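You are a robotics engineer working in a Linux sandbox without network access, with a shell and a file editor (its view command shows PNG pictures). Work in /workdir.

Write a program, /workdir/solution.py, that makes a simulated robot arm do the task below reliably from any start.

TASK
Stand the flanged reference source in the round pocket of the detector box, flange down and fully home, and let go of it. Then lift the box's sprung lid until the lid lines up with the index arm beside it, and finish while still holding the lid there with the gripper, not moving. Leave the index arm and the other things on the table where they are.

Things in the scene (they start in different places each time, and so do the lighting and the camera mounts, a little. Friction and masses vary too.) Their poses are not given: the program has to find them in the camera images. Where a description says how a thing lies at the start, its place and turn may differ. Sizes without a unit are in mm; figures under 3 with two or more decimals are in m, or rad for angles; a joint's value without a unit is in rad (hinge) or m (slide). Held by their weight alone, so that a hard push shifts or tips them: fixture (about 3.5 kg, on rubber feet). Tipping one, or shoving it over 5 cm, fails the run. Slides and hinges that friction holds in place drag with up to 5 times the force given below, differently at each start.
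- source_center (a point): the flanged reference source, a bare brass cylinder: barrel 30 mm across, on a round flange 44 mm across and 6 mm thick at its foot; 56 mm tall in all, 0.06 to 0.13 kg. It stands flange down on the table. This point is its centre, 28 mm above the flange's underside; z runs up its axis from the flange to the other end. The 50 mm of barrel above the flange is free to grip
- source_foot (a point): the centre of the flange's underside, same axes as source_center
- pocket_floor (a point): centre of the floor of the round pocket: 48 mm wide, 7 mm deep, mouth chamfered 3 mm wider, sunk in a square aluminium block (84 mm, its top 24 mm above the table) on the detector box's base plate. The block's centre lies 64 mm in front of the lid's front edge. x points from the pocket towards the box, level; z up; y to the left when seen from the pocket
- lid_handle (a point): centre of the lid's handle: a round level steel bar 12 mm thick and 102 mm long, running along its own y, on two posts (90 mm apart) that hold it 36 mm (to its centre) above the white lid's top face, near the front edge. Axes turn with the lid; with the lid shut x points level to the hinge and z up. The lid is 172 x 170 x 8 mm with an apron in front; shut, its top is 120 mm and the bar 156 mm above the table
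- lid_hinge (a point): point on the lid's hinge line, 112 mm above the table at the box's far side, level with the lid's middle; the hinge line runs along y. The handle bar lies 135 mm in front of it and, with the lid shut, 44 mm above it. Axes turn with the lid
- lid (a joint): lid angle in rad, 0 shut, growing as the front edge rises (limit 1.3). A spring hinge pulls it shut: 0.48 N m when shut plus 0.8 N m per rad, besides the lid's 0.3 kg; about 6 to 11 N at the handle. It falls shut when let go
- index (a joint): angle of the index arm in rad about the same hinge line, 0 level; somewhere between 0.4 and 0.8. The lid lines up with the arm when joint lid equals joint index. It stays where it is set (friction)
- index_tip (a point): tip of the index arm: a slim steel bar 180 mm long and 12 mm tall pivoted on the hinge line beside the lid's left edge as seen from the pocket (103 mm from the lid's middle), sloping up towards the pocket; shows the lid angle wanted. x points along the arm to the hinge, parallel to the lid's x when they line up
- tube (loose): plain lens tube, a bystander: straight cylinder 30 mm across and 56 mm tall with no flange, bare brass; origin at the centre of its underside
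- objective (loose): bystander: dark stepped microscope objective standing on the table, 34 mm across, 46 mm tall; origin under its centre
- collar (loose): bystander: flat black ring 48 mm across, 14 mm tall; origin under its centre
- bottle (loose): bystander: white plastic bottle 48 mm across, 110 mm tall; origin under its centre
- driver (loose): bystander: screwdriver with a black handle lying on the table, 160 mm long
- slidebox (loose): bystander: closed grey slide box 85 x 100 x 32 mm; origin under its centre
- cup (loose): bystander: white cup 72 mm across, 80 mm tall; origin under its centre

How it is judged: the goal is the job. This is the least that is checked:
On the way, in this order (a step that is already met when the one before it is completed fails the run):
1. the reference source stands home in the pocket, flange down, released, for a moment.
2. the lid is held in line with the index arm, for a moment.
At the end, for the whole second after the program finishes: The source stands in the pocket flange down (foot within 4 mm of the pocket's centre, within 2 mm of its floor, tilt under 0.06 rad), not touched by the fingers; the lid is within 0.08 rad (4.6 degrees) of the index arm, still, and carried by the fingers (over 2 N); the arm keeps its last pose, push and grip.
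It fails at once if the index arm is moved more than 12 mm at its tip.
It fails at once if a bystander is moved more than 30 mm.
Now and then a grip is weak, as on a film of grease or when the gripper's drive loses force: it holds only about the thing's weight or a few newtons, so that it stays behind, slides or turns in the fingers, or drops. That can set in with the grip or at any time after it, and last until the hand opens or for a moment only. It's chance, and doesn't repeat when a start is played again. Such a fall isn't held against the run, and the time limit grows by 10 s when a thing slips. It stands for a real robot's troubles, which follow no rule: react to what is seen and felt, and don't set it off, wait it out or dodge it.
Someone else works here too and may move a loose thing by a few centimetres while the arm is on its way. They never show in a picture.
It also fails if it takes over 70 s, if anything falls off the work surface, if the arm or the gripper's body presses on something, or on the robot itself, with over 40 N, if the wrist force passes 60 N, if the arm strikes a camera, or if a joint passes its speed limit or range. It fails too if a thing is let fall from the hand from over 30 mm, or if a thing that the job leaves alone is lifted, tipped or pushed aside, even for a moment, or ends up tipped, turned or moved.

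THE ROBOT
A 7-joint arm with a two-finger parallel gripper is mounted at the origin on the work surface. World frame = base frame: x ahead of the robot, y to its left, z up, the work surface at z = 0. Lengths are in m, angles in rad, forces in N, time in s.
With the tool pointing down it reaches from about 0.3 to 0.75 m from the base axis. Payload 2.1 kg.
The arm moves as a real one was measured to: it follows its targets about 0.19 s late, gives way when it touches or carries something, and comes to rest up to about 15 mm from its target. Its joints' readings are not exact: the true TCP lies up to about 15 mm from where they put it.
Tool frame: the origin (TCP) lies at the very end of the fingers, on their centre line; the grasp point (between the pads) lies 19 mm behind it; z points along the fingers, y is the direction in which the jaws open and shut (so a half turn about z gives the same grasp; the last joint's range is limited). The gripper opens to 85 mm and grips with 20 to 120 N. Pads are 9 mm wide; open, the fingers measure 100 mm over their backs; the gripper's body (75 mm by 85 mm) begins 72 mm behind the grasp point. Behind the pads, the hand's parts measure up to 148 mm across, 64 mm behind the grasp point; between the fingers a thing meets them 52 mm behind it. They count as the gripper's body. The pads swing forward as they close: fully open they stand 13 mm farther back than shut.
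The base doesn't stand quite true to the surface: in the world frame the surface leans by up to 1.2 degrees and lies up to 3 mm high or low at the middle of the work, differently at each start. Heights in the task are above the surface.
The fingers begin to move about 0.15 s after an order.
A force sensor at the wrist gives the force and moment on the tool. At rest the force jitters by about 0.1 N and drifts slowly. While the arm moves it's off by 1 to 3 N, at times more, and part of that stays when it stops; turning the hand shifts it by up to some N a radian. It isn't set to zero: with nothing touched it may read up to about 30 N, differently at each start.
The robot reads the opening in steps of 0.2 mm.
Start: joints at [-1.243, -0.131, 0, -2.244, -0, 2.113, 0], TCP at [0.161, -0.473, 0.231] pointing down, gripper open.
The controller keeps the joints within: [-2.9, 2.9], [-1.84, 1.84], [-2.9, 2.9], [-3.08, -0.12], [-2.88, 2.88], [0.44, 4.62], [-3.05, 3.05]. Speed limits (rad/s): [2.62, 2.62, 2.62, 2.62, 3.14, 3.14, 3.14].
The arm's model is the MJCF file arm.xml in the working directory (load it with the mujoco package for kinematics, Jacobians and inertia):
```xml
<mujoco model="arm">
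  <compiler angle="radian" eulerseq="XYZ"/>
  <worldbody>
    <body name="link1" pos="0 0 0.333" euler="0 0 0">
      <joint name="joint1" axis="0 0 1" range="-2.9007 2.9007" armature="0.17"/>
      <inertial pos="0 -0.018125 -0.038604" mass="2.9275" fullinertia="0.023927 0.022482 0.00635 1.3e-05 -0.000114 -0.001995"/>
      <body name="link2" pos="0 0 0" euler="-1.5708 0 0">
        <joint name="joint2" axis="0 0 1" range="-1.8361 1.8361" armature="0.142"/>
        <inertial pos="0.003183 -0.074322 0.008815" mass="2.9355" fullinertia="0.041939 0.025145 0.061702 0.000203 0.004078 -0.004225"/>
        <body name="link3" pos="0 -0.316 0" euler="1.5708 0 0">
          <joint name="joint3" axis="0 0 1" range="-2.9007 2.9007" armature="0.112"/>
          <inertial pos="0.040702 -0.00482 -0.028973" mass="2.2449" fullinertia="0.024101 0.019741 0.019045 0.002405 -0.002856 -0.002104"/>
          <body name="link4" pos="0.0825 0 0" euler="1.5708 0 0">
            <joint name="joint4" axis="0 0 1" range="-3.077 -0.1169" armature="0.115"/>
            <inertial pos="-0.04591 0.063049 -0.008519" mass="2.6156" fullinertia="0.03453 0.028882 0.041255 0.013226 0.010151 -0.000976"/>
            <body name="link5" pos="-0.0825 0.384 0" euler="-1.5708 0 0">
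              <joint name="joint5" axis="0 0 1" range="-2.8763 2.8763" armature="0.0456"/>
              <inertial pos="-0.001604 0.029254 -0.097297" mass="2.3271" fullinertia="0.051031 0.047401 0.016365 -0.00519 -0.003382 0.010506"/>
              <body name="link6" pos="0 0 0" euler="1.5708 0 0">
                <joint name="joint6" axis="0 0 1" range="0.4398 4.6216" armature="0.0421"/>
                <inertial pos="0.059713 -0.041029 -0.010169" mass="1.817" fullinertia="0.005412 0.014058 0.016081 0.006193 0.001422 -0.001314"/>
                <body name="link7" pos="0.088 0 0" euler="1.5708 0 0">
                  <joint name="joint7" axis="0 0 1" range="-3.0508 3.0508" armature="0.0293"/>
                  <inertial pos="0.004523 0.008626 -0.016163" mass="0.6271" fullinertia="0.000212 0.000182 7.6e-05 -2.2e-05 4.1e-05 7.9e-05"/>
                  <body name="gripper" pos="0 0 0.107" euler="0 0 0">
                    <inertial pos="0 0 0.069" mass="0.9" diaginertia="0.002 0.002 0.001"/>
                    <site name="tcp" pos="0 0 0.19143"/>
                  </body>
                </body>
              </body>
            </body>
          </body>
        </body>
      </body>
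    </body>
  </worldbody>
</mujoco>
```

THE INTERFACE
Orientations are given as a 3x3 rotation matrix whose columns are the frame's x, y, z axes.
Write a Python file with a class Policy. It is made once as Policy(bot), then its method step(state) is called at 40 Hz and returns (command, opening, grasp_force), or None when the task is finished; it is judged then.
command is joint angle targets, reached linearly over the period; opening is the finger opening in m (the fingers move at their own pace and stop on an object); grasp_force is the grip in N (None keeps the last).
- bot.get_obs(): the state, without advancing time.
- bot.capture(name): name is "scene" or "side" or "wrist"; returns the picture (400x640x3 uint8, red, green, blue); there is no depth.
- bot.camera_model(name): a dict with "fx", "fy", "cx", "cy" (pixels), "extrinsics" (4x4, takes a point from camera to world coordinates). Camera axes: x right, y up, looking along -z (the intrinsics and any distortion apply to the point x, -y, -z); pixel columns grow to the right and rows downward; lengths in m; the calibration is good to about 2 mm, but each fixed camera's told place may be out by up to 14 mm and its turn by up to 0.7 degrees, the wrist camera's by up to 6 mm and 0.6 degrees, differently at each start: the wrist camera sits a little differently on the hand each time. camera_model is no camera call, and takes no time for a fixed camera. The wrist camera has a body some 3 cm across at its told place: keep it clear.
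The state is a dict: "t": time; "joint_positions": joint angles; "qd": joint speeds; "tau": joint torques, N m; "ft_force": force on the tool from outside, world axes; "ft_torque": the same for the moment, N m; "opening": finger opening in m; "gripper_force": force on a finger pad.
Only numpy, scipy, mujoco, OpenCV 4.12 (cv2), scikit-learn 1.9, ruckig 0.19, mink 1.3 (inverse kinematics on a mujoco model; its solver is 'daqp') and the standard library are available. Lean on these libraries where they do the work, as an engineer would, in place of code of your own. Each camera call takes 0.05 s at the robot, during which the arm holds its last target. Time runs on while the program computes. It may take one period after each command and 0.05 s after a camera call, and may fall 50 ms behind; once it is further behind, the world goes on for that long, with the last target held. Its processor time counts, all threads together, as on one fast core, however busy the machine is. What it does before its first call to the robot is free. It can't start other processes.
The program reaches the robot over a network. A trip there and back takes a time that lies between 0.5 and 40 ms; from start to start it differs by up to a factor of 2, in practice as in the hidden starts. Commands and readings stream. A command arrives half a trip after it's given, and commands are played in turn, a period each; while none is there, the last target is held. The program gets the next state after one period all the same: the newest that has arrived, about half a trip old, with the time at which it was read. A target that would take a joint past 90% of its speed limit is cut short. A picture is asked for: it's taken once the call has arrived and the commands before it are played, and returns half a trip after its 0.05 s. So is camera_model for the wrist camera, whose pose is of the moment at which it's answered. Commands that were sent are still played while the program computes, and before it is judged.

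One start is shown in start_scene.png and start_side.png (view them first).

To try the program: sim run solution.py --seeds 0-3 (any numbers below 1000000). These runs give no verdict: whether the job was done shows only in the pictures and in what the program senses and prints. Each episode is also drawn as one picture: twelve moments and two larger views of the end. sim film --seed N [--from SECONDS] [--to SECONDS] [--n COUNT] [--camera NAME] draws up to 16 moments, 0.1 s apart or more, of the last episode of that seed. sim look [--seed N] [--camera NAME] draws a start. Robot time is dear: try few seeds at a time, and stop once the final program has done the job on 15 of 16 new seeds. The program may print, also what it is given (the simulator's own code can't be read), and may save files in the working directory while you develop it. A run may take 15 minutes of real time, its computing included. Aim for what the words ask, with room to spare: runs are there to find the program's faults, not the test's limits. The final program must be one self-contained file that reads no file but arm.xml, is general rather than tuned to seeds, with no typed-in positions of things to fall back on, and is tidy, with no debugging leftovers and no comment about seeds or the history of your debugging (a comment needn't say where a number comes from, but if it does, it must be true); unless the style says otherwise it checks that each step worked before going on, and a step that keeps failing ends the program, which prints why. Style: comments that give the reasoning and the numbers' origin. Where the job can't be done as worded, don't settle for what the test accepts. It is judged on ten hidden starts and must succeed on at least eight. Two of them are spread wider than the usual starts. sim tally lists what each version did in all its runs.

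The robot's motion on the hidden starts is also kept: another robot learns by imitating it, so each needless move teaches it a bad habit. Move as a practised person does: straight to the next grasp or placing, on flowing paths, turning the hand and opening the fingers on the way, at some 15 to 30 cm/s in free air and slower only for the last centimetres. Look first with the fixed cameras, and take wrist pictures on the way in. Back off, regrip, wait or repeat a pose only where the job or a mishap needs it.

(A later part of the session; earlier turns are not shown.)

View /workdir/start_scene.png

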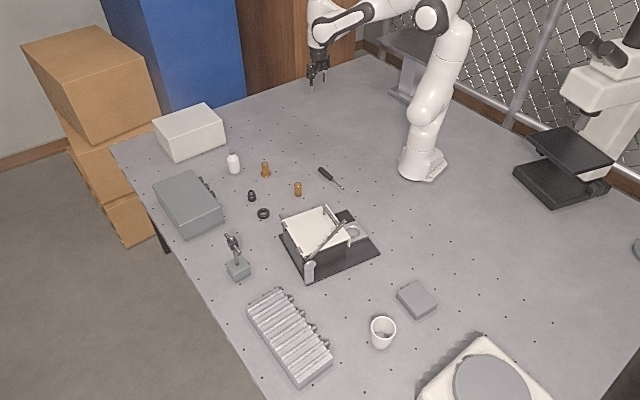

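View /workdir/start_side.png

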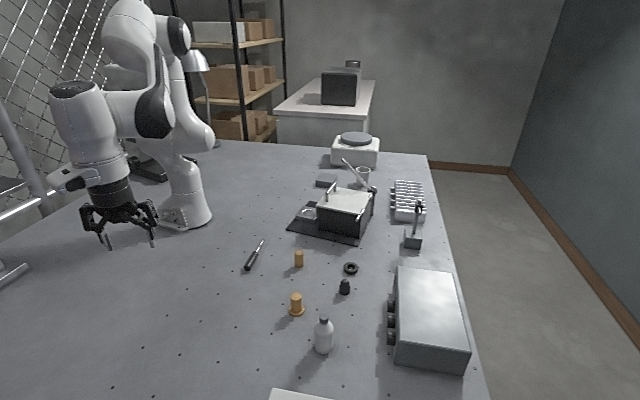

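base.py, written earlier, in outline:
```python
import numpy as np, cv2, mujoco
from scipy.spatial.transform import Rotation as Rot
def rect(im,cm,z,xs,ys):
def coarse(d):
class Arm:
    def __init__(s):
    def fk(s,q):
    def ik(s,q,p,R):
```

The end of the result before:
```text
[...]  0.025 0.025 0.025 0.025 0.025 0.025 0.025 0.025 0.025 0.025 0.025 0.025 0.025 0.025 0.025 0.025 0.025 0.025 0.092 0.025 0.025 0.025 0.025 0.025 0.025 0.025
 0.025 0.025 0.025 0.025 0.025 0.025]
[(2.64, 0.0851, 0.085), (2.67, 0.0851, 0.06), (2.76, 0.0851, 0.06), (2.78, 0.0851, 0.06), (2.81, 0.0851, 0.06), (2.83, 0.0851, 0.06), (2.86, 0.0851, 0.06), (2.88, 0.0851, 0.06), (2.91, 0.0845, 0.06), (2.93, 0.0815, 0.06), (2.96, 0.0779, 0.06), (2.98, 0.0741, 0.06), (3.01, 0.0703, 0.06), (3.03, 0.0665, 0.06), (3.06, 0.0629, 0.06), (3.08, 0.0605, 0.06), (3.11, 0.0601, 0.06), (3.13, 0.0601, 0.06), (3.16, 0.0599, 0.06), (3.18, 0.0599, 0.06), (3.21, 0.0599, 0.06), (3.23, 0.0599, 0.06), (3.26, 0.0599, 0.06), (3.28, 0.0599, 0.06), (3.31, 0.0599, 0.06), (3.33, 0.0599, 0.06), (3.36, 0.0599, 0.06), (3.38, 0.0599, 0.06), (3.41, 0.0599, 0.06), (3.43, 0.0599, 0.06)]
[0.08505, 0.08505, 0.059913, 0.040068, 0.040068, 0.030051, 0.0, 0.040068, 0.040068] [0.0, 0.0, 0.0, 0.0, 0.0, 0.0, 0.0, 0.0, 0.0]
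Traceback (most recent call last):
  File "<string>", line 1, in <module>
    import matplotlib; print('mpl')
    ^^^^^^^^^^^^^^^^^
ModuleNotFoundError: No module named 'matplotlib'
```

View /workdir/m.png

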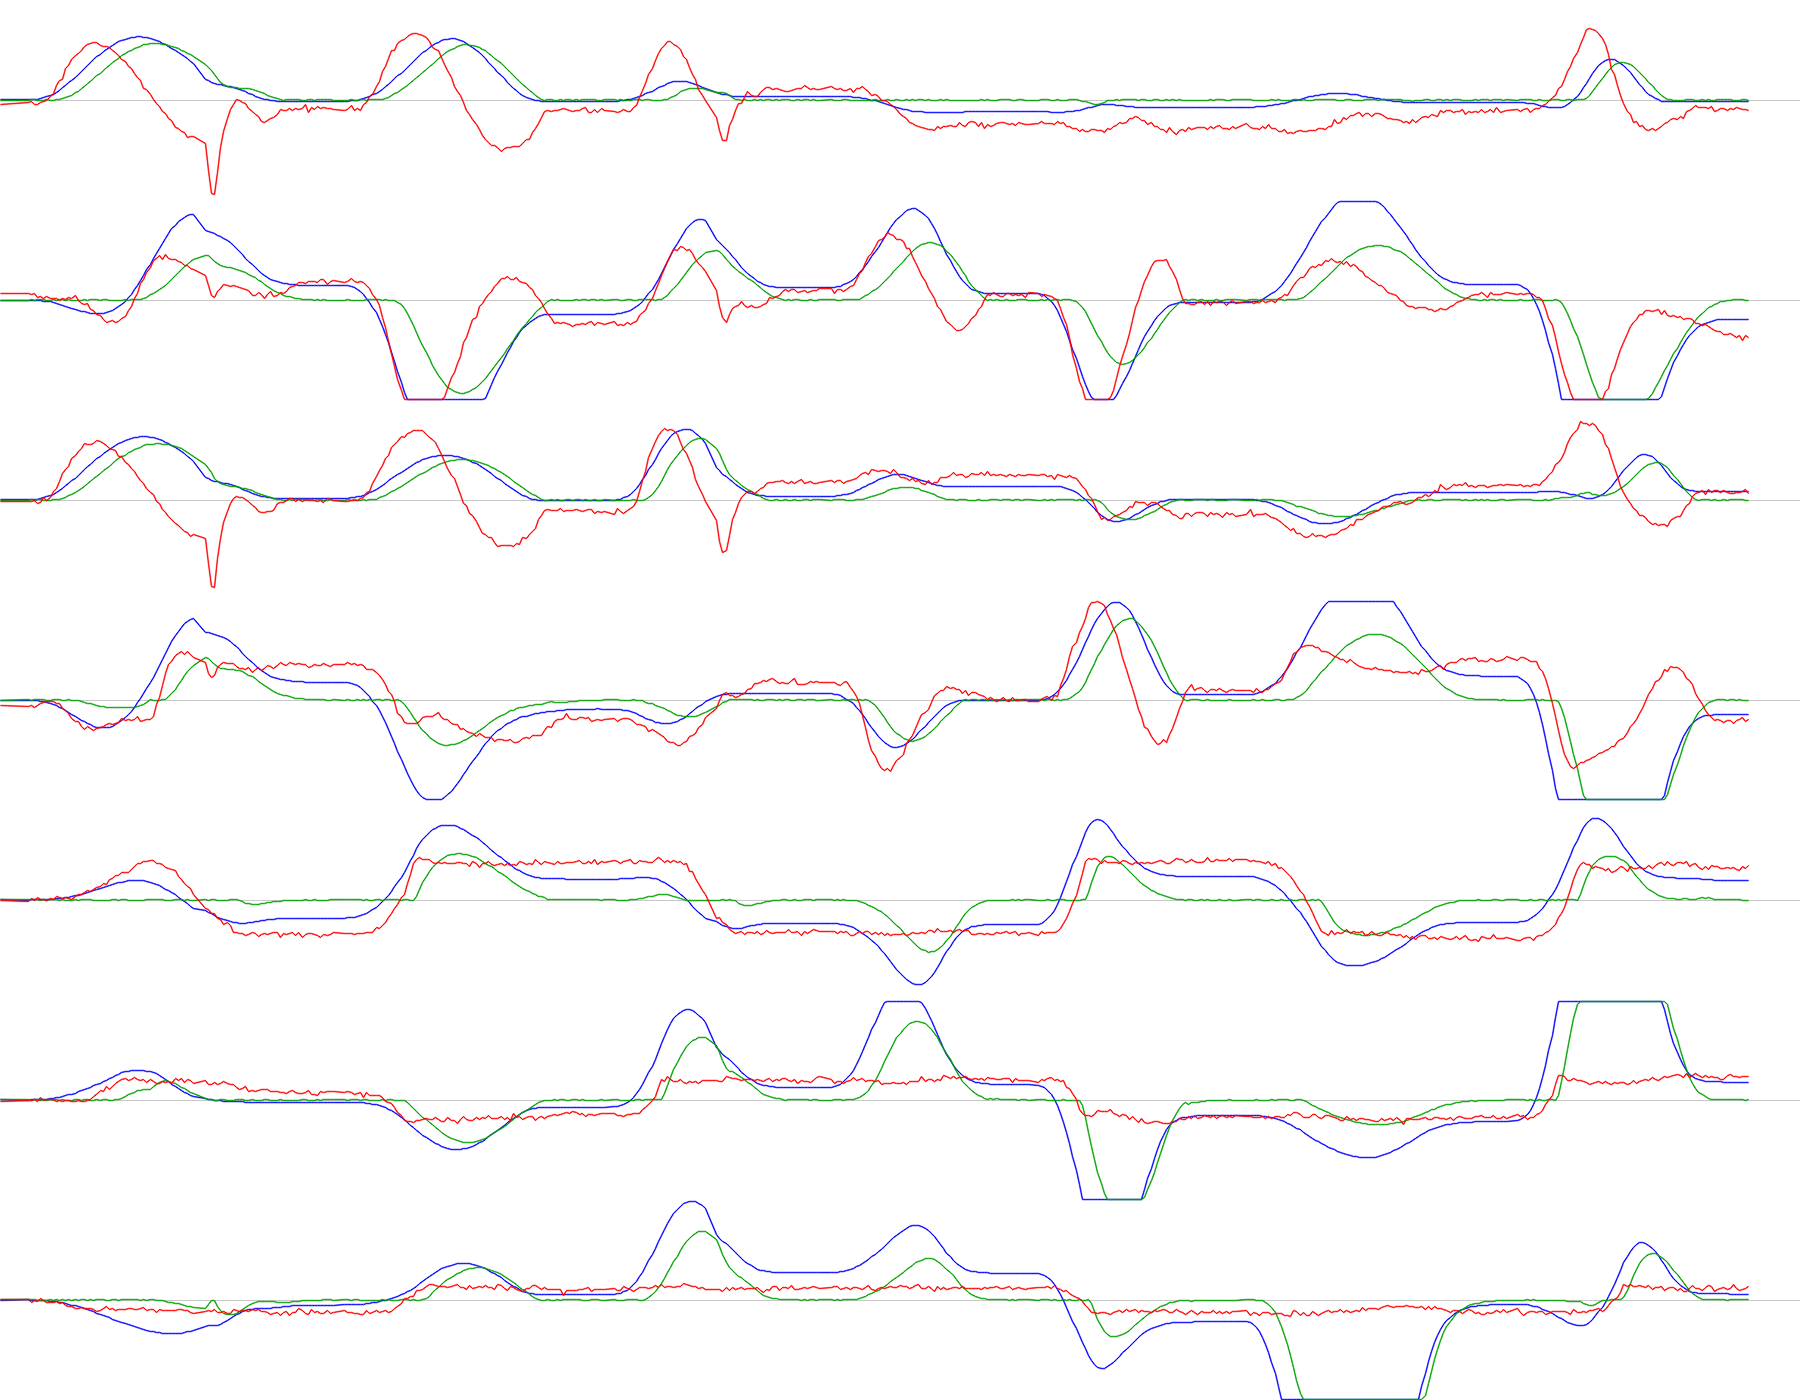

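```bash
cd /workdir; cat > t3.py <<'E'
import pickle,numpy as np,mujoco
np.set_printoptions(precision=3,suppress=True,linewidth=160)
m=mujoco.MjModel.from_xml_path('arm.xml');D=mujoco.MjData(m)
logs=[pickle.load(open(f'data/probe{s}.pkl','rb'))[1] for s in(0,1,6)]
for back in (0,.19143):
 for dl in (1,1.5,2,2.5,3):
  A=[];b=[]
  for log in logs:
    c=np.array([l[1] for l in log]);t=np.array([l[0]['t'] for l in log])
    for i in range(6,len(log)):
        if t[i]-t[i-5]>.13: continue
        s=log[i][0];D.qpos[:]=s['joint_positions'];mujoco.mj_forward(m,D);J=np.zeros((6,7))
        mujoco.mj_jac(m,D,J[:3],J[3:],D.site_xpos[0]-back*D.site_xmat[0].reshape(3,3)[:,2],8)
        k=int(dl);f=dl-k;e=c[i-k]*(1-f)+c[i-k-1]*f-s['joint_positions'];v=s['qd']
        P=J[:3].T@J[:3];W=J[3:].T@J[3:]
        A.append(np.c_[np.diag(e),P@e,W@e,-np.diag(v),-P@v,-W@v]);b.append(s['tau']-D.qfrc_bias)
  A=np.vstack(A);b=np.hstack(b);x=np.linalg.lstsq(A,b)[0];print(back,dl,x,(A@x-b).reshape(-1,7).std(0))
for log in logs:
    t=np.array([l[0]['t'] for l in log]);v=np.array([l[0]['qd'] for l in log]);a=np.gradient(v,t,axis=0);R=[]
    for i,l in enumerate(log):
        D.qpos[:]=l[0]['joint_positions'];D.qvel[:]=v[i];D.qacc[:]=a[i];mujoco.mj_inverse(m,D);R.append(l[0]['tau']-D.qfrc_inverse)
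    R=np.array(R)
    print(np.array([np.linalg.lstsq(np.c_[np.sign(v[k,j]),v[k,j],v[k,j]*0+1],R[k,j])[0] for j in range(7) for k in [abs(v[:,j])>.02]]).T)
E
python t3.py
```

```text
0 1 [ 33.498  26.103  54.134  10.881  25.625  12.888   6.554 134.76    5.827   7.675   5.69   10.573   2.838   4.338   1.541   1.048  18.866   1.384] [0.481 0.332 0.492 0.485 0.466 0.263 0.231]
0 1.5 [ 37.928  28.249  58.148  12.27   27.046  14.255   7.292 145.775   6.84    8.187   6.171  10.866   3.199   4.376   1.671   1.133  18.92    1.526] [0.47  0.312 0.482 0.463 0.41  0.244 0.213]
0 2 [ 42.892  30.783  62.143  13.946  28.232  15.744   8.106 157.513   7.981   8.713   6.738  11.099   3.618   4.322   1.794   1.217  18.754   1.668] [0.462 0.292 0.478 0.44  0.352 0.226 0.19 ]
0 2.5 [ 48.075  33.729  65.609  15.88   29.139  17.167   8.885 167.894   9.016   9.14    7.355  11.149   4.055   4.165   1.867   1.271  18.037   1.761] [0.459 0.275 0.479 0.42  0.3   0.214 0.166]
0 3 [ 53.426  37.269  68.683  18.192  29.762  18.601   9.649 177.485  10.037   9.497   8.084  11.095   4.546   3.926   1.908   1.304  16.874   1.825] [0.467 0.261 0.49  0.401 0.254 0.207 0.138]
0.19143 1 [ 23.398  17.922  43.743  12.547  29.183  12.154   6.048 172.423   6.823   5.249   4.122   7.935   3.113   5.04    1.53    0.979  26.999   1.573] [0.421 0.299 0.391 0.438 0.449 0.303 0.234]
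0.19143 1.5 [ 26.446  19.018  46.873  14.182  30.764  13.603   6.684 191.157   8.148   5.649   4.471   8.172   3.532   5.094   1.696   1.059  27.965   1.761] [0.397 0.272 0.366 0.403 0.387 0.274 0.216]
0.19143 2 [ 29.812  20.205  49.696  16.053  32.091  15.275   7.384 214.365   9.711   6.038   4.868   8.298   4.      5.049   1.875   1.141  29.212   1.962] [0.368 0.242 0.337 0.361 0.319 0.239 0.193]
0.19143 2.5 [ 33.346  21.624  51.667  18.041  33.106  17.      8.05  239.659  11.224   6.336   5.31    8.196   4.458   4.888   2.02    1.196  30.231   2.114] [0.336 0.212 0.308 0.316 0.254 0.202 0.167]
0.19143 3 [ 36.964  23.251  52.71   20.226  33.779  18.886   8.686 270.826  12.859   6.544   5.829   7.906   4.947   4.628   2.152   1.233  31.518   2.246] [0.3   0.179 0.277 0.262 0.187 0.159 0.137]
[[ 0.734  0.92   0.636  0.959  1.198  0.638  0.403]
 [-1.096  0.306 -1.175 -0.145 -0.179 -0.009 -0.042]
 [-0.322 -0.411 -0.003  0.225  0.046  0.037  0.014]]
[[ 0.789  0.973  0.694  0.943  1.222  0.626  0.406]
 [-0.263  0.171 -0.943 -0.127 -0.231  0.043 -0.05 ]
 [-0.095 -0.351  0.317  0.335  0.005  0.058  0.002]]
[[ 0.738  0.927  0.65   0.966  1.232  0.622  0.399]
 [-0.48   0.28  -0.926 -0.212 -0.346  0.05  -0.042]
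 [-0.118 -0.287  0.204  0.318  0.015  0.049  0.007]]
```

```bash
cd /workdir; sed -i 's/for back in (0,.19143)/for back in (.1,.19143,.298)/; s/(1,1.5,2,2.5,3)/(3.5,4,4.25,4.5,5)/; s/range(6,/range(8,/; s/t\[i-5\]>.13/t[i-7]>.18/' t3.py; python t3.py | head -15
```

```text
0.1 3.5 [ 46.901  33.742  60.133  18.59   32.027  21.493   9.499 270.472  13.188   7.716   7.677   8.949   4.805   3.914   2.125   1.226  27.302   2.168] [0.339 0.181 0.346 0.268 0.171 0.161 0.11 ]
0.1 4 [ 51.022  37.731  60.241  20.743  32.178  22.967   9.93  295.021  14.164   7.703   8.519   8.475   5.25    3.527   2.065   1.185  26.59    2.141] [0.354 0.172 0.359 0.238 0.135 0.177 0.084]
0.1 4.25 [ 52.818  39.921  59.998  21.811  32.222  23.523  10.058 305.104  14.473   7.607   8.932   8.183   5.435   3.324   1.994   1.145  25.772   2.091] [0.369 0.174 0.371 0.23  0.127 0.188 0.077]
0.1 4.5 [ 54.444  42.294  59.588  22.899  32.219  24.007  10.143 314.644  14.73    7.47    9.363   7.877   5.611   3.113   1.905   1.098  24.772   2.03 ] [0.391 0.183 0.388 0.229 0.124 0.2   0.073]
0.1 5 [ 56.951  47.515  58.326  25.072  32.094  24.697  10.168 330.412  15.05    7.064  10.245   7.238   5.914   2.675   1.678   0.983  22.105   1.873] [0.454 0.224 0.436 0.254 0.135 0.226 0.082]
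0.19143 3.5 [ 40.105  25.211  52.494  22.329  34.087  20.532   9.112 302.809  14.299   6.528   6.39    7.36    5.363   4.265   2.195   1.218  32.212   2.302] [0.267 0.151 0.252 0.208 0.128 0.118 0.109]
0.19143 4 [ 43.165  27.662  50.807  24.582  34.25   22.34    9.46  341.733  15.599   6.384   7.079   6.623   5.792   3.87    2.218   1.182  33.08    2.298] [0.244 0.127 0.236 0.152 0.078 0.078 0.082]
0.19143 4.25 [ 44.447  29.093  49.533  25.604  34.292  23.093   9.544 360.078  16.067   6.224   7.433   6.194   5.954   3.661   2.188   1.145  33.07    2.257] [0.24  0.122 0.234 0.133 0.065 0.065 0.075]
0.19143 4.5 [ 45.544  30.657  47.918  26.583  34.278  23.802   9.579 379.475  16.499   6.011   7.809   5.732   6.099   3.442   2.142   1.101  32.982   2.204] [0.244 0.123 0.237 0.125 0.063 0.061 0.072]
0.19143 5 [ 47.003  34.195  43.685  28.297  34.098  25.008   9.482 420.428  17.221   5.424   8.618   4.733   6.32    2.981   1.994   0.994  32.408   2.06 ] [0.275 0.15  0.26  0.162 0.092 0.08  0.083]
0.298 3.5 [ 43.715  20.423  54.122  31.457  35.751  16.351   9.397 248.599  13.028   7.227   5.869   7.459   6.634   4.486   1.951   1.274  24.716   2.074] [0.357 0.267 0.338 0.25  0.155 0.348 0.107]
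0.298 4 [ 47.102  22.633  53.575  35.007  35.946  17.958   9.784 273.961  14.026   7.229   6.564   6.896   7.131   4.092   2.042   1.241  24.402   2.038] [0.358 0.257 0.354 0.215 0.137 0.342 0.08 ]
0.298 4.25 [ 48.462  23.891  52.858  36.599  35.995  18.657   9.888 285.845  14.356   7.122   6.906   6.531   7.298   3.882   2.053   1.206  23.988   1.985] [0.362 0.257 0.364 0.209 0.138 0.34  0.072]
0.298 4.5 [ 49.604  25.232  51.818  38.151  35.987  19.331   9.947 298.383  14.635   6.959   7.258   6.123   7.439   3.663   2.053   1.164  23.539   1.92 ] [0.371 0.259 0.377 0.211 0.144 0.34  0.069]
0.298 5 [ 51.022  28.115  48.725  40.954  35.815  20.542   9.913 324.913  15.024   6.453   7.968   5.187   7.609   3.206   2.01    1.061  22.464   1.755] [0.401 0.279 0.41  0.252 0.17  0.344 0.08 ]
```

```bash
cd /workdir; python - <<'E'
import pickle,cv2,numpy as np
z=lambda a,k:cv2.resize(a[...,::-1],None,fx=k,fy=k,interpolation=cv2.INTER_CUBIC)
r=[z(pickle.load(open(f'data/start{i}.pkl','rb'))['wrist'][0][245:345,130:450],5) for i in(0,14)]
p=pickle.load(open('data/probe0.pkl','rb'))[2];p1=pickle.load(open('data/probe1.pkl','rb'))[2]
a=p[4][1][250:330,70:150];f=a.astype('f4');ch=np.clip((f[...,0]-f[...,2])/(f[...,0]+f[...,2]+20)*400,0,255).astype('u1')
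r.append(np.hstack([z(a,5),z(np.dstack([ch]*3),5),z(p[1][1][100:180,430:510],5),z(p1[5][1][150:310,220:380],2.5)]))
r.append(np.hstack([z(p1[8][1][20:340,160:560],2),z(p1[4][1][80:400,100:500],2)]))
cv2.imwrite('m.png',np.vstack(r))
E
```

View /workdir/m.png

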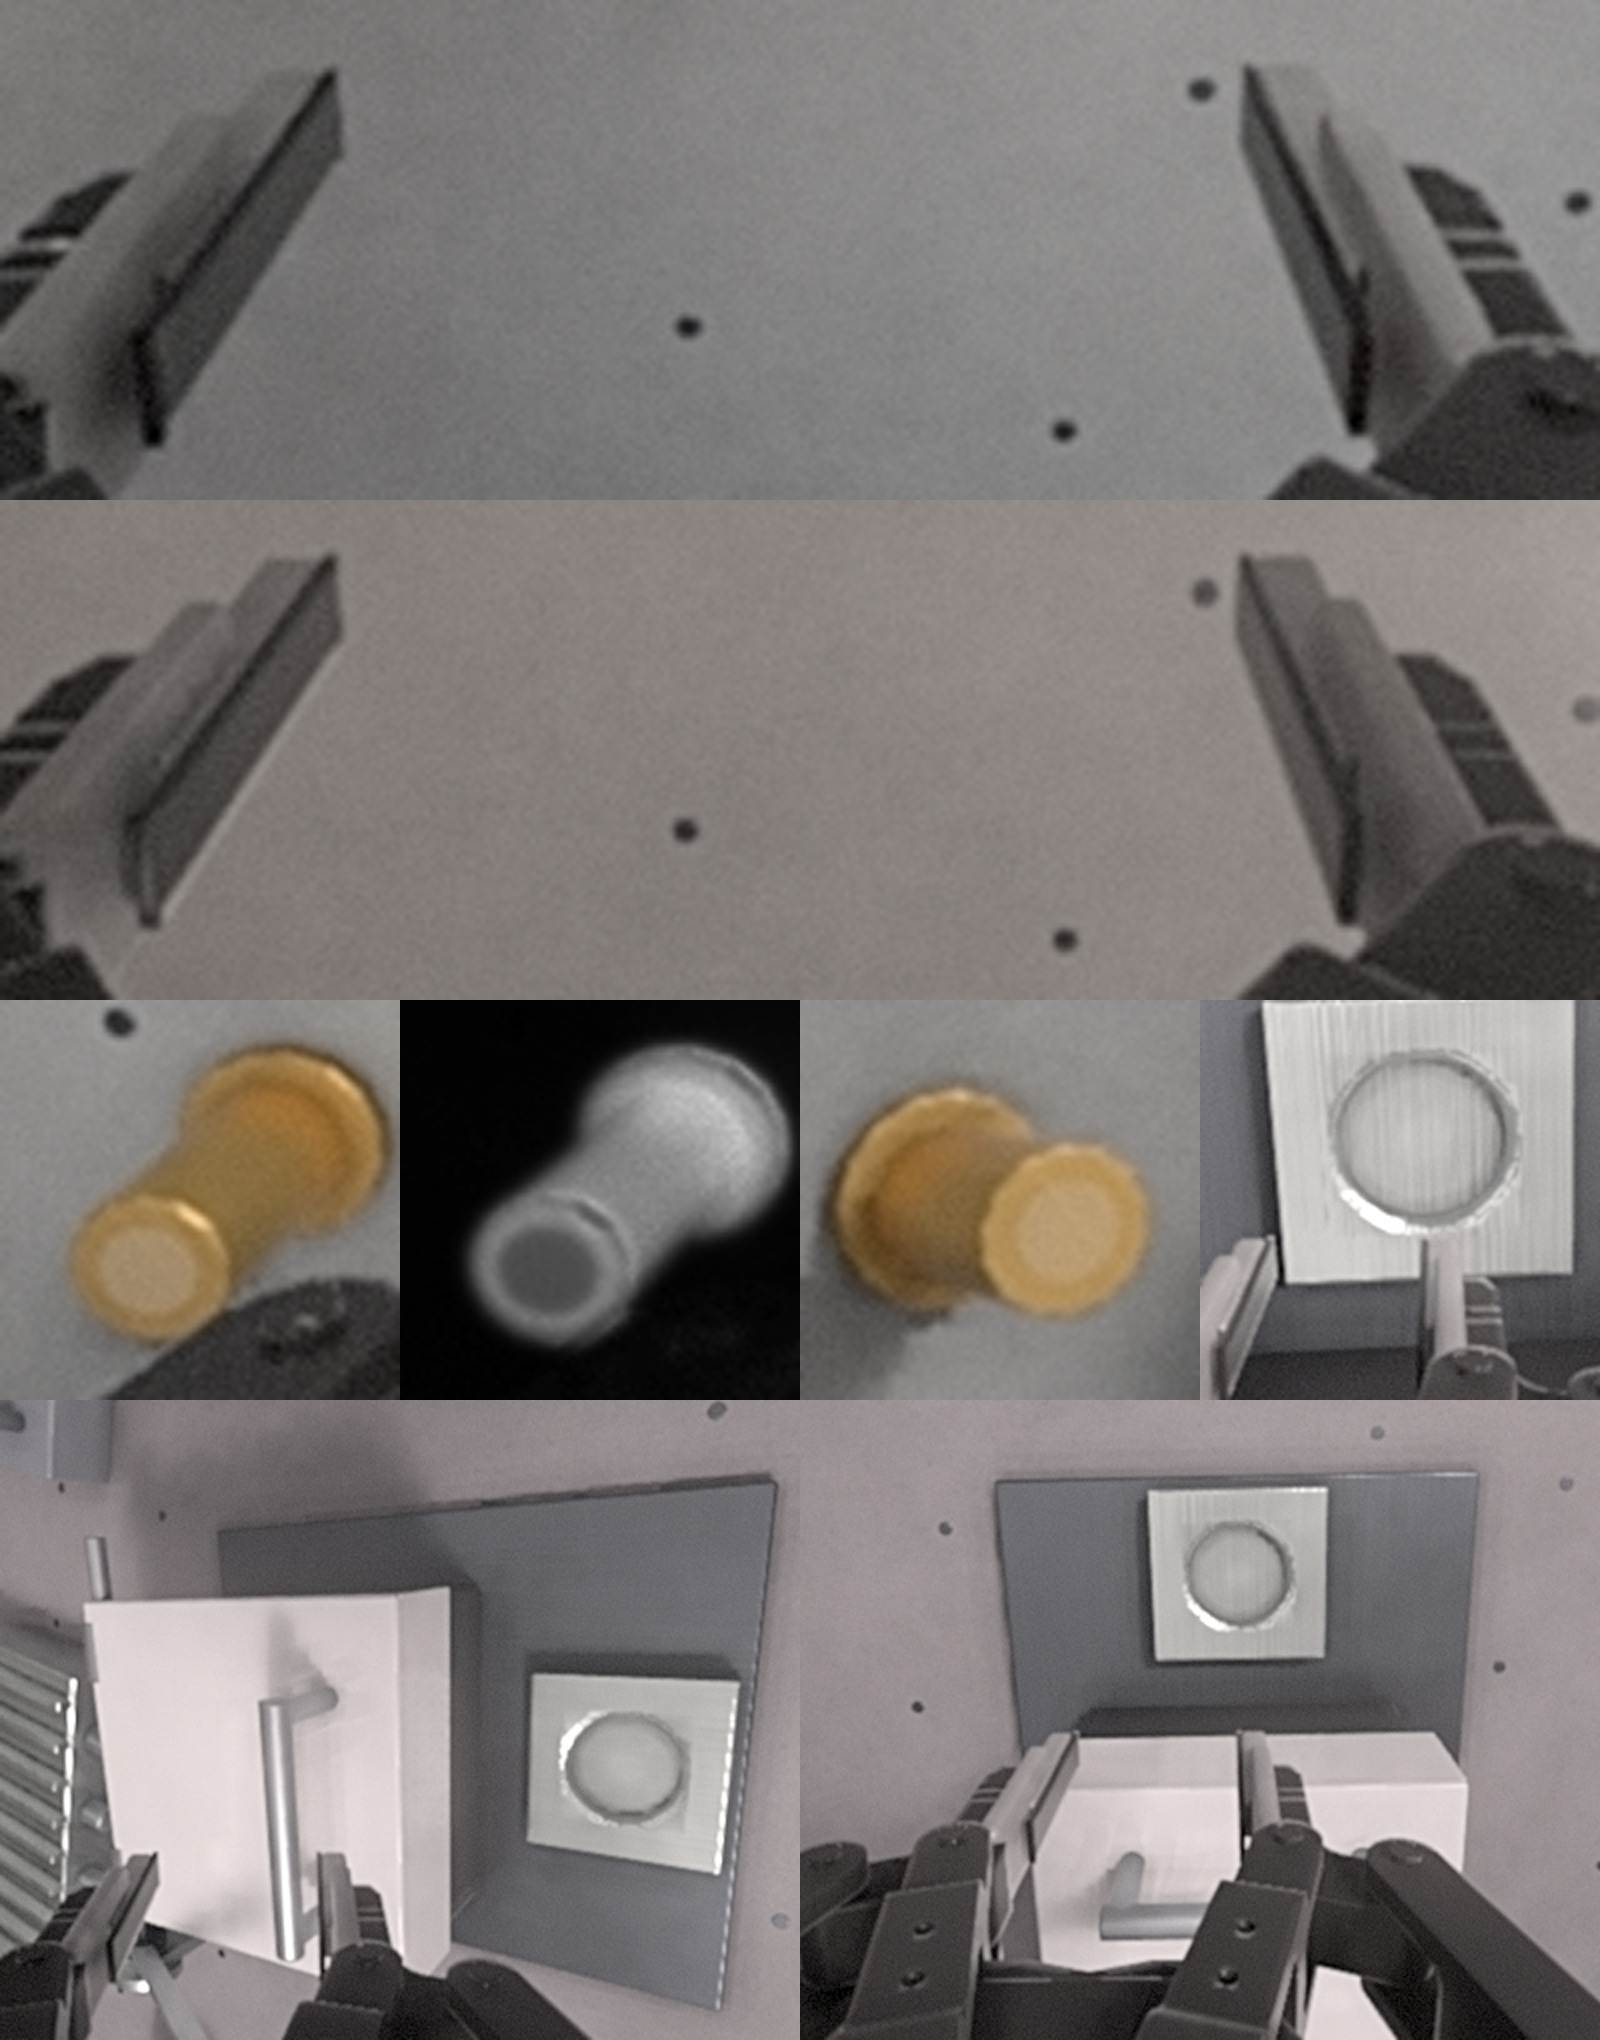

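```bash
cd /workdir; mkdir -p parts; cat > parts/b_view.py <<'E'
# ---------------------------------------------------------------- geometry

def frame(position=(0, 0, 0), rotation=np.eye(3)):
    pose = np.eye(4)
    pose[:3, :3], pose[:3, 3] = rotation, position
    return pose


def apply(pose, points):
    return np.asarray(points) @ pose[:3, :3].T + pose[:3, 3]


def turn(axis, angle):
    return Rotation.from_euler(axis, angle).as_matrix()


def yaw_of(pose):
    return np.arctan2(pose[1, 0], pose[0, 0])


def unit(vectors):
    return vectors / (np.linalg.norm(vectors, axis=-1, keepdims=True) + 1e-12)


def pointing_down(yaw):
    """Tool turn with the fingers down. The camera rides behind the direction `yaw`."""
    return turn("z", yaw) @ np.diag([1.0, -1.0, -1.0])


# ---------------------------------------------------------------- outline fitting

class View:
    """A picture and the pose it was taken from."""

    def __init__(self, picture, model, pose=None):
        self.pose = np.array(model["extrinsics"] if pose is None else pose)
        self.focal = np.array([model["fx"], -model["fy"]])
        self.centre = np.array([model["cx"], model["cy"]])
        rgb = picture.astype(np.float32)
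        # Both channels are ratios, so the same thresholds serve in any lighting.
        self.light = np.log(cv2.cvtColor(rgb, cv2.COLOR_RGB2GRAY) + 30)
        yellow = (rgb[..., 0] + rgb[..., 1]) / 2
        self.brass = (yellow - rgb[..., 2]) / (yellow + rgb[..., 2] + 40)
        self.brass -= np.median(self.brass[100:300:8, 160:480:8])
        self.hidden = np.zeros(picture.shape[:2], np.float32)

    @property
    def eye(self):
        return self.pose[:3, 3]

    def project(self, points):
        local = (points - self.eye) @ self.pose[:3, :3]
        return self.centre + self.focal * local[..., :2] / np.maximum(-local[..., 2:], 1e-3)

    def at_height(self, pixel, height):
        """Where a pixel's ray meets a level plane."""
        ray = self.pose[:3, :3] @ np.append((pixel - self.centre) / self.focal, -1)
        return self.eye + ray * (height - self.eye[2]) / ray[2]

    def sees(self, pixels):
        size = np.array(self.light.shape[::-1])
        inside = np.all((pixels > 3) & (pixels < size - 4), axis=-1)
        return inside & (sample(self.hidden, pixels) < 0.5)


def sample(image, pixels):
    """Interpolated image values at an array of pixels."""
    grid = pixels.astype(np.float32).reshape(-1, pixels.shape[-2], 2)
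    values = cv2.remap(image, grid, None, cv2.INTER_LINEAR, borderMode=cv2.BORDER_REPLICATE)
    return values.reshape(pixels.shape[:-1])


def level_grid(xs, ys, height):
    return np.stack(np.broadcast_arrays(xs[:, None], ys[None, :], height), axis=-1)


def edge(start, end, bright_side, spacing):
    """Samples of a straight edge. Each is (point, tangent, direction to the bright side)."""
    start, end = np.array(start, float), np.array(end, float)
    count = max(2, round(np.linalg.norm(end - start) / spacing))
    points = start + np.outer((np.arange(count) + 0.5) / count, end - start)
    return np.stack(np.broadcast_arrays(points, unit(end - start), bright_side), axis=1)


def project_outline(view, pose, outline):
    """Pixels of an outline's samples, and their unit normals towards the bright side."""
    pixels = view.project(apply(pose, outline[:, 0]))
    along, bright = (view.project(apply(pose, outline[:, 0] + 1e-4 * outline[:, k])) - pixels
                     for k in (1, 2))
    normals = unit(along[:, ::-1] * (1, -1))
    return pixels, normals * np.sign(np.sum(normals * bright, axis=1, keepdims=True))


def find_steps(image, pixels, normals, reach):
    """Offset in pixels, and height, of the best rising step along each normal."""
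    offsets = np.arange(-reach - 1.5, reach + 1.6, 0.5)
    profile = sample(image, pixels[:, None] + offsets[:, None] * normals[:, None])
    rise, offsets = profile[:, 4:] - profile[:, :-4], offsets[2:-2]
    nearness = 1 - 0.5 * (offsets / reach) ** 2
    best = 1 + np.argmax((rise * nearness)[:, 1:-1], axis=1)
    before, peak, after = (rise[np.arange(len(rise)), best + k] for k in (-1, 0, 1))
    vertex = 0.25 * (after - before) / np.maximum(2 * peak - before - after, 1e-6)
    is_peak = (peak >= before) & (peak >= after)
    return offsets[best] + np.clip(vertex, -0.25, 0.25), peak * is_peak


Fit = namedtuple("Fit", "pose support count")


def fit_outline(view, image, outline, pose, spread, reaches, min_step=0.06):
    """Move a rigid outline onto the steps in `image` (robust Gauss-Newton).

    `spread` says how far `pose` may be out (x, y, z and three turns), `reaches` how many
    pixels to search in each round. `support` is the share of the `count` samples in sight
    that end on a step.
    """
    pose, moved = pose.copy(), np.zeros(6)
    prior = np.diag(np.asarray(spread, float) ** -2)
    for reach in reaches:
        pixels, normals = project_outline(view, pose, outline)
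        seen = view.sees(pixels)
        offset, height = find_steps(image, pixels, normals, reach)
        found = seen & (height > min_step)
        points = apply(pose, outline[:, 0])
        motions = [*np.eye(3), *(np.cross(axis, points - pose[:3, 3]) for axis in np.eye(3))]
        jacobian = np.stack([np.sum((view.project(points + 1e-5 * m) - pixels) * normals, axis=1)
                             for m in motions], axis=1) / 1e-5
        change = np.zeros(6)
        for scale in np.geomspace(reach, max(0.5, reach / 6), 4):
            weighted = jacobian.T * found / (1 + ((offset - jacobian @ change) / scale) ** 2)
            change = np.linalg.solve(weighted @ jacobian + prior,
                                     weighted @ offset - prior @ moved)
        moved += change
        pose[:3, 3] += change[:3]
        pose[:3, :3] = Rotation.from_rotvec(change[3:]).as_matrix() @ pose[:3, :3]
    on_step = found & (np.abs(offset - jacobian @ change) < 1.2)
    return Fit(pose, on_step.sum() / max(seen.sum(), 1), int(seen.sum()))


def slide_outline(view, image, outline, pose, shifts):
    """Mean step across the outline for each of the given shifts of its pose."""
    _, normals = project_outline(view, pose, outline)
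    pixels = view.project(apply(pose, outline[:, 0]) + shifts[:, None])
    rise = sample(image, pixels + 1.5 * normals) - sample(image, pixels - 1.5 * normals)
    # Clipping keeps one strong edge from outvoting the rest of the shape.
    return np.clip(rise, -0.1, 0.25).mean(axis=1)


E
cat > meas.py <<'E'
import numpy as np,cv2,pickle
from collections import namedtuple
from scipy.spatial.transform import Rotation
from scipy.optimize import least_squares
from base import Arm,coarse
exec(open('parts/b_view.py').read())
np.set_printoptions(precision=4,suppress=True,linewidth=170)
A=Arm()
# dims by backprojection: pose from block corners + hand-picked lid corners, seed 1
d,log,pics=pickle.load(open('data/probe1.pkl','rb'))
M=np.linalg.inv(frame(*A.fk(log[0][0]['joint_positions'])))@d['wrist'][1]['extrinsics']
c8=lambda x,y:((x+.5)/2-.5+160,(y-1400+.5)/2-.5+20);c4=lambda x,y:((x-800+.5)/2-.5+100,(y-1400+.5)/2-.5+80)
def obs(p):
    px0,px1,py0,py1,pz,az,lx,ly,hx=p
    return [(8,(.042,-.042,.024),c8(533,1674)),(8,(-.042,-.042,.024),c8(738,1682)),(8,(-.042,.042,.024),c8(720,1873)),(8,(.042,.042,.024),c8(528,1841)),
    (8,(.064,-ly,.12),c8(397,1595)),(8,(.064,-ly,az),c8(449,1587)),(8,(lx,-ly,.12),c8(85,1603)),(8,(px0,py0,pz),c8(776,1483)),(8,(px0,py1,pz),c8(718,2008)),(8,(px1,py0,pz),c8(219,1531)),(8,(.064,ly,az),c8(449,1943)),(8,(hx,-.051,.156),c8(275,1701)),(8,(hx,.051,.156),c8(291,1955)),
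    (4,(-.042,-.042,.024),c4(1148,1491)),(4,(-.042,.042,.024),c4(1328,1488)),(4,(.042,.042,.024),c4(1324,1657)),(4,(.042,-.042,.024),c4(1156,1660)),(4,(px0,py0,pz),c4(996,1483)),(4,(px0,py1,pz),c4(1478,1473)),(4,(.064,ly,az),c4(1437,1733)),(4,(.064,ly,.12),c4(1466,1780))]
V={i:View(pics[i][1],d['wrist'][1],frame(*A.fk(pics[i][3]['joint_positions']))@M) for i in(4,8)}
def res(x):
    T={8:frame(x[:3],Rotation.from_rotvec(x[3:6]).as_matrix()),4:frame(x[6:9],Rotation.from_rotvec(x[9:12]).as_matrix())}
    return np.hstack([V[i].project(apply(T[i],P))-uv for i,P,uv in obs(x[12:])])
r=least_squares(res,[.49,.08,0,0,0,.24]*2+[-.05,.24,-.11,.11,.01,.08,.236,.085,.1]);print(r.x[:12],r.x[12:],r.fun.round(1))
# pads
v=View(d['wrist'][0],d['wrist'][1],M)
print(M, v.project(np.array([[x,y,z] for y in(.0425,-.0425) for z in (-.013,-.051) for x in(-.0045,.0045)])))
E
python meas.py
```

```text
[ 0.4705  0.1006  0.0089 -0.0163  0.0032  0.2812  0.4725  0.0904  0.0085  0.0226 -0.0352  0.2822] [-0.0468  0.2336 -0.1183  0.1149  0.0144  0.0697  0.2342  0.0847  0.0951] [-0.5 -0.4  0.6 -0.  -0.4 -0.6 -0.4 -0.7 -0.5  0.8  0.4  0.3 -0.  -0.5 -0.1 -0.1 -0.1  0.2 -0.  -0.2  0.7  2.1 -0.  -0.1  0.3 -0.9  0.6 -0.5 -0.6 -0.9  0.7  1.   0.3
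  0.6  0.2 -0.  -0.2 -0.3 -1.7 -0.2  0.7  0.3]
[[-0.     -0.965  -0.2621 -0.074 ]
 [-1.     -0.      0.0002 -0.0142]
 [-0.0002  0.2621 -0.965  -0.1717]
 [ 0.      0.      0.      1.    ]] [[195.6505 248.3566]
 [197.2591 265.5382]
 [163.4091 289.3497]
 [166.0033 310.4239]
 [373.29   248.347 ]
 [372.4859 265.5273]
 [389.4221 289.3327]
 [388.1251 310.4049]]
```

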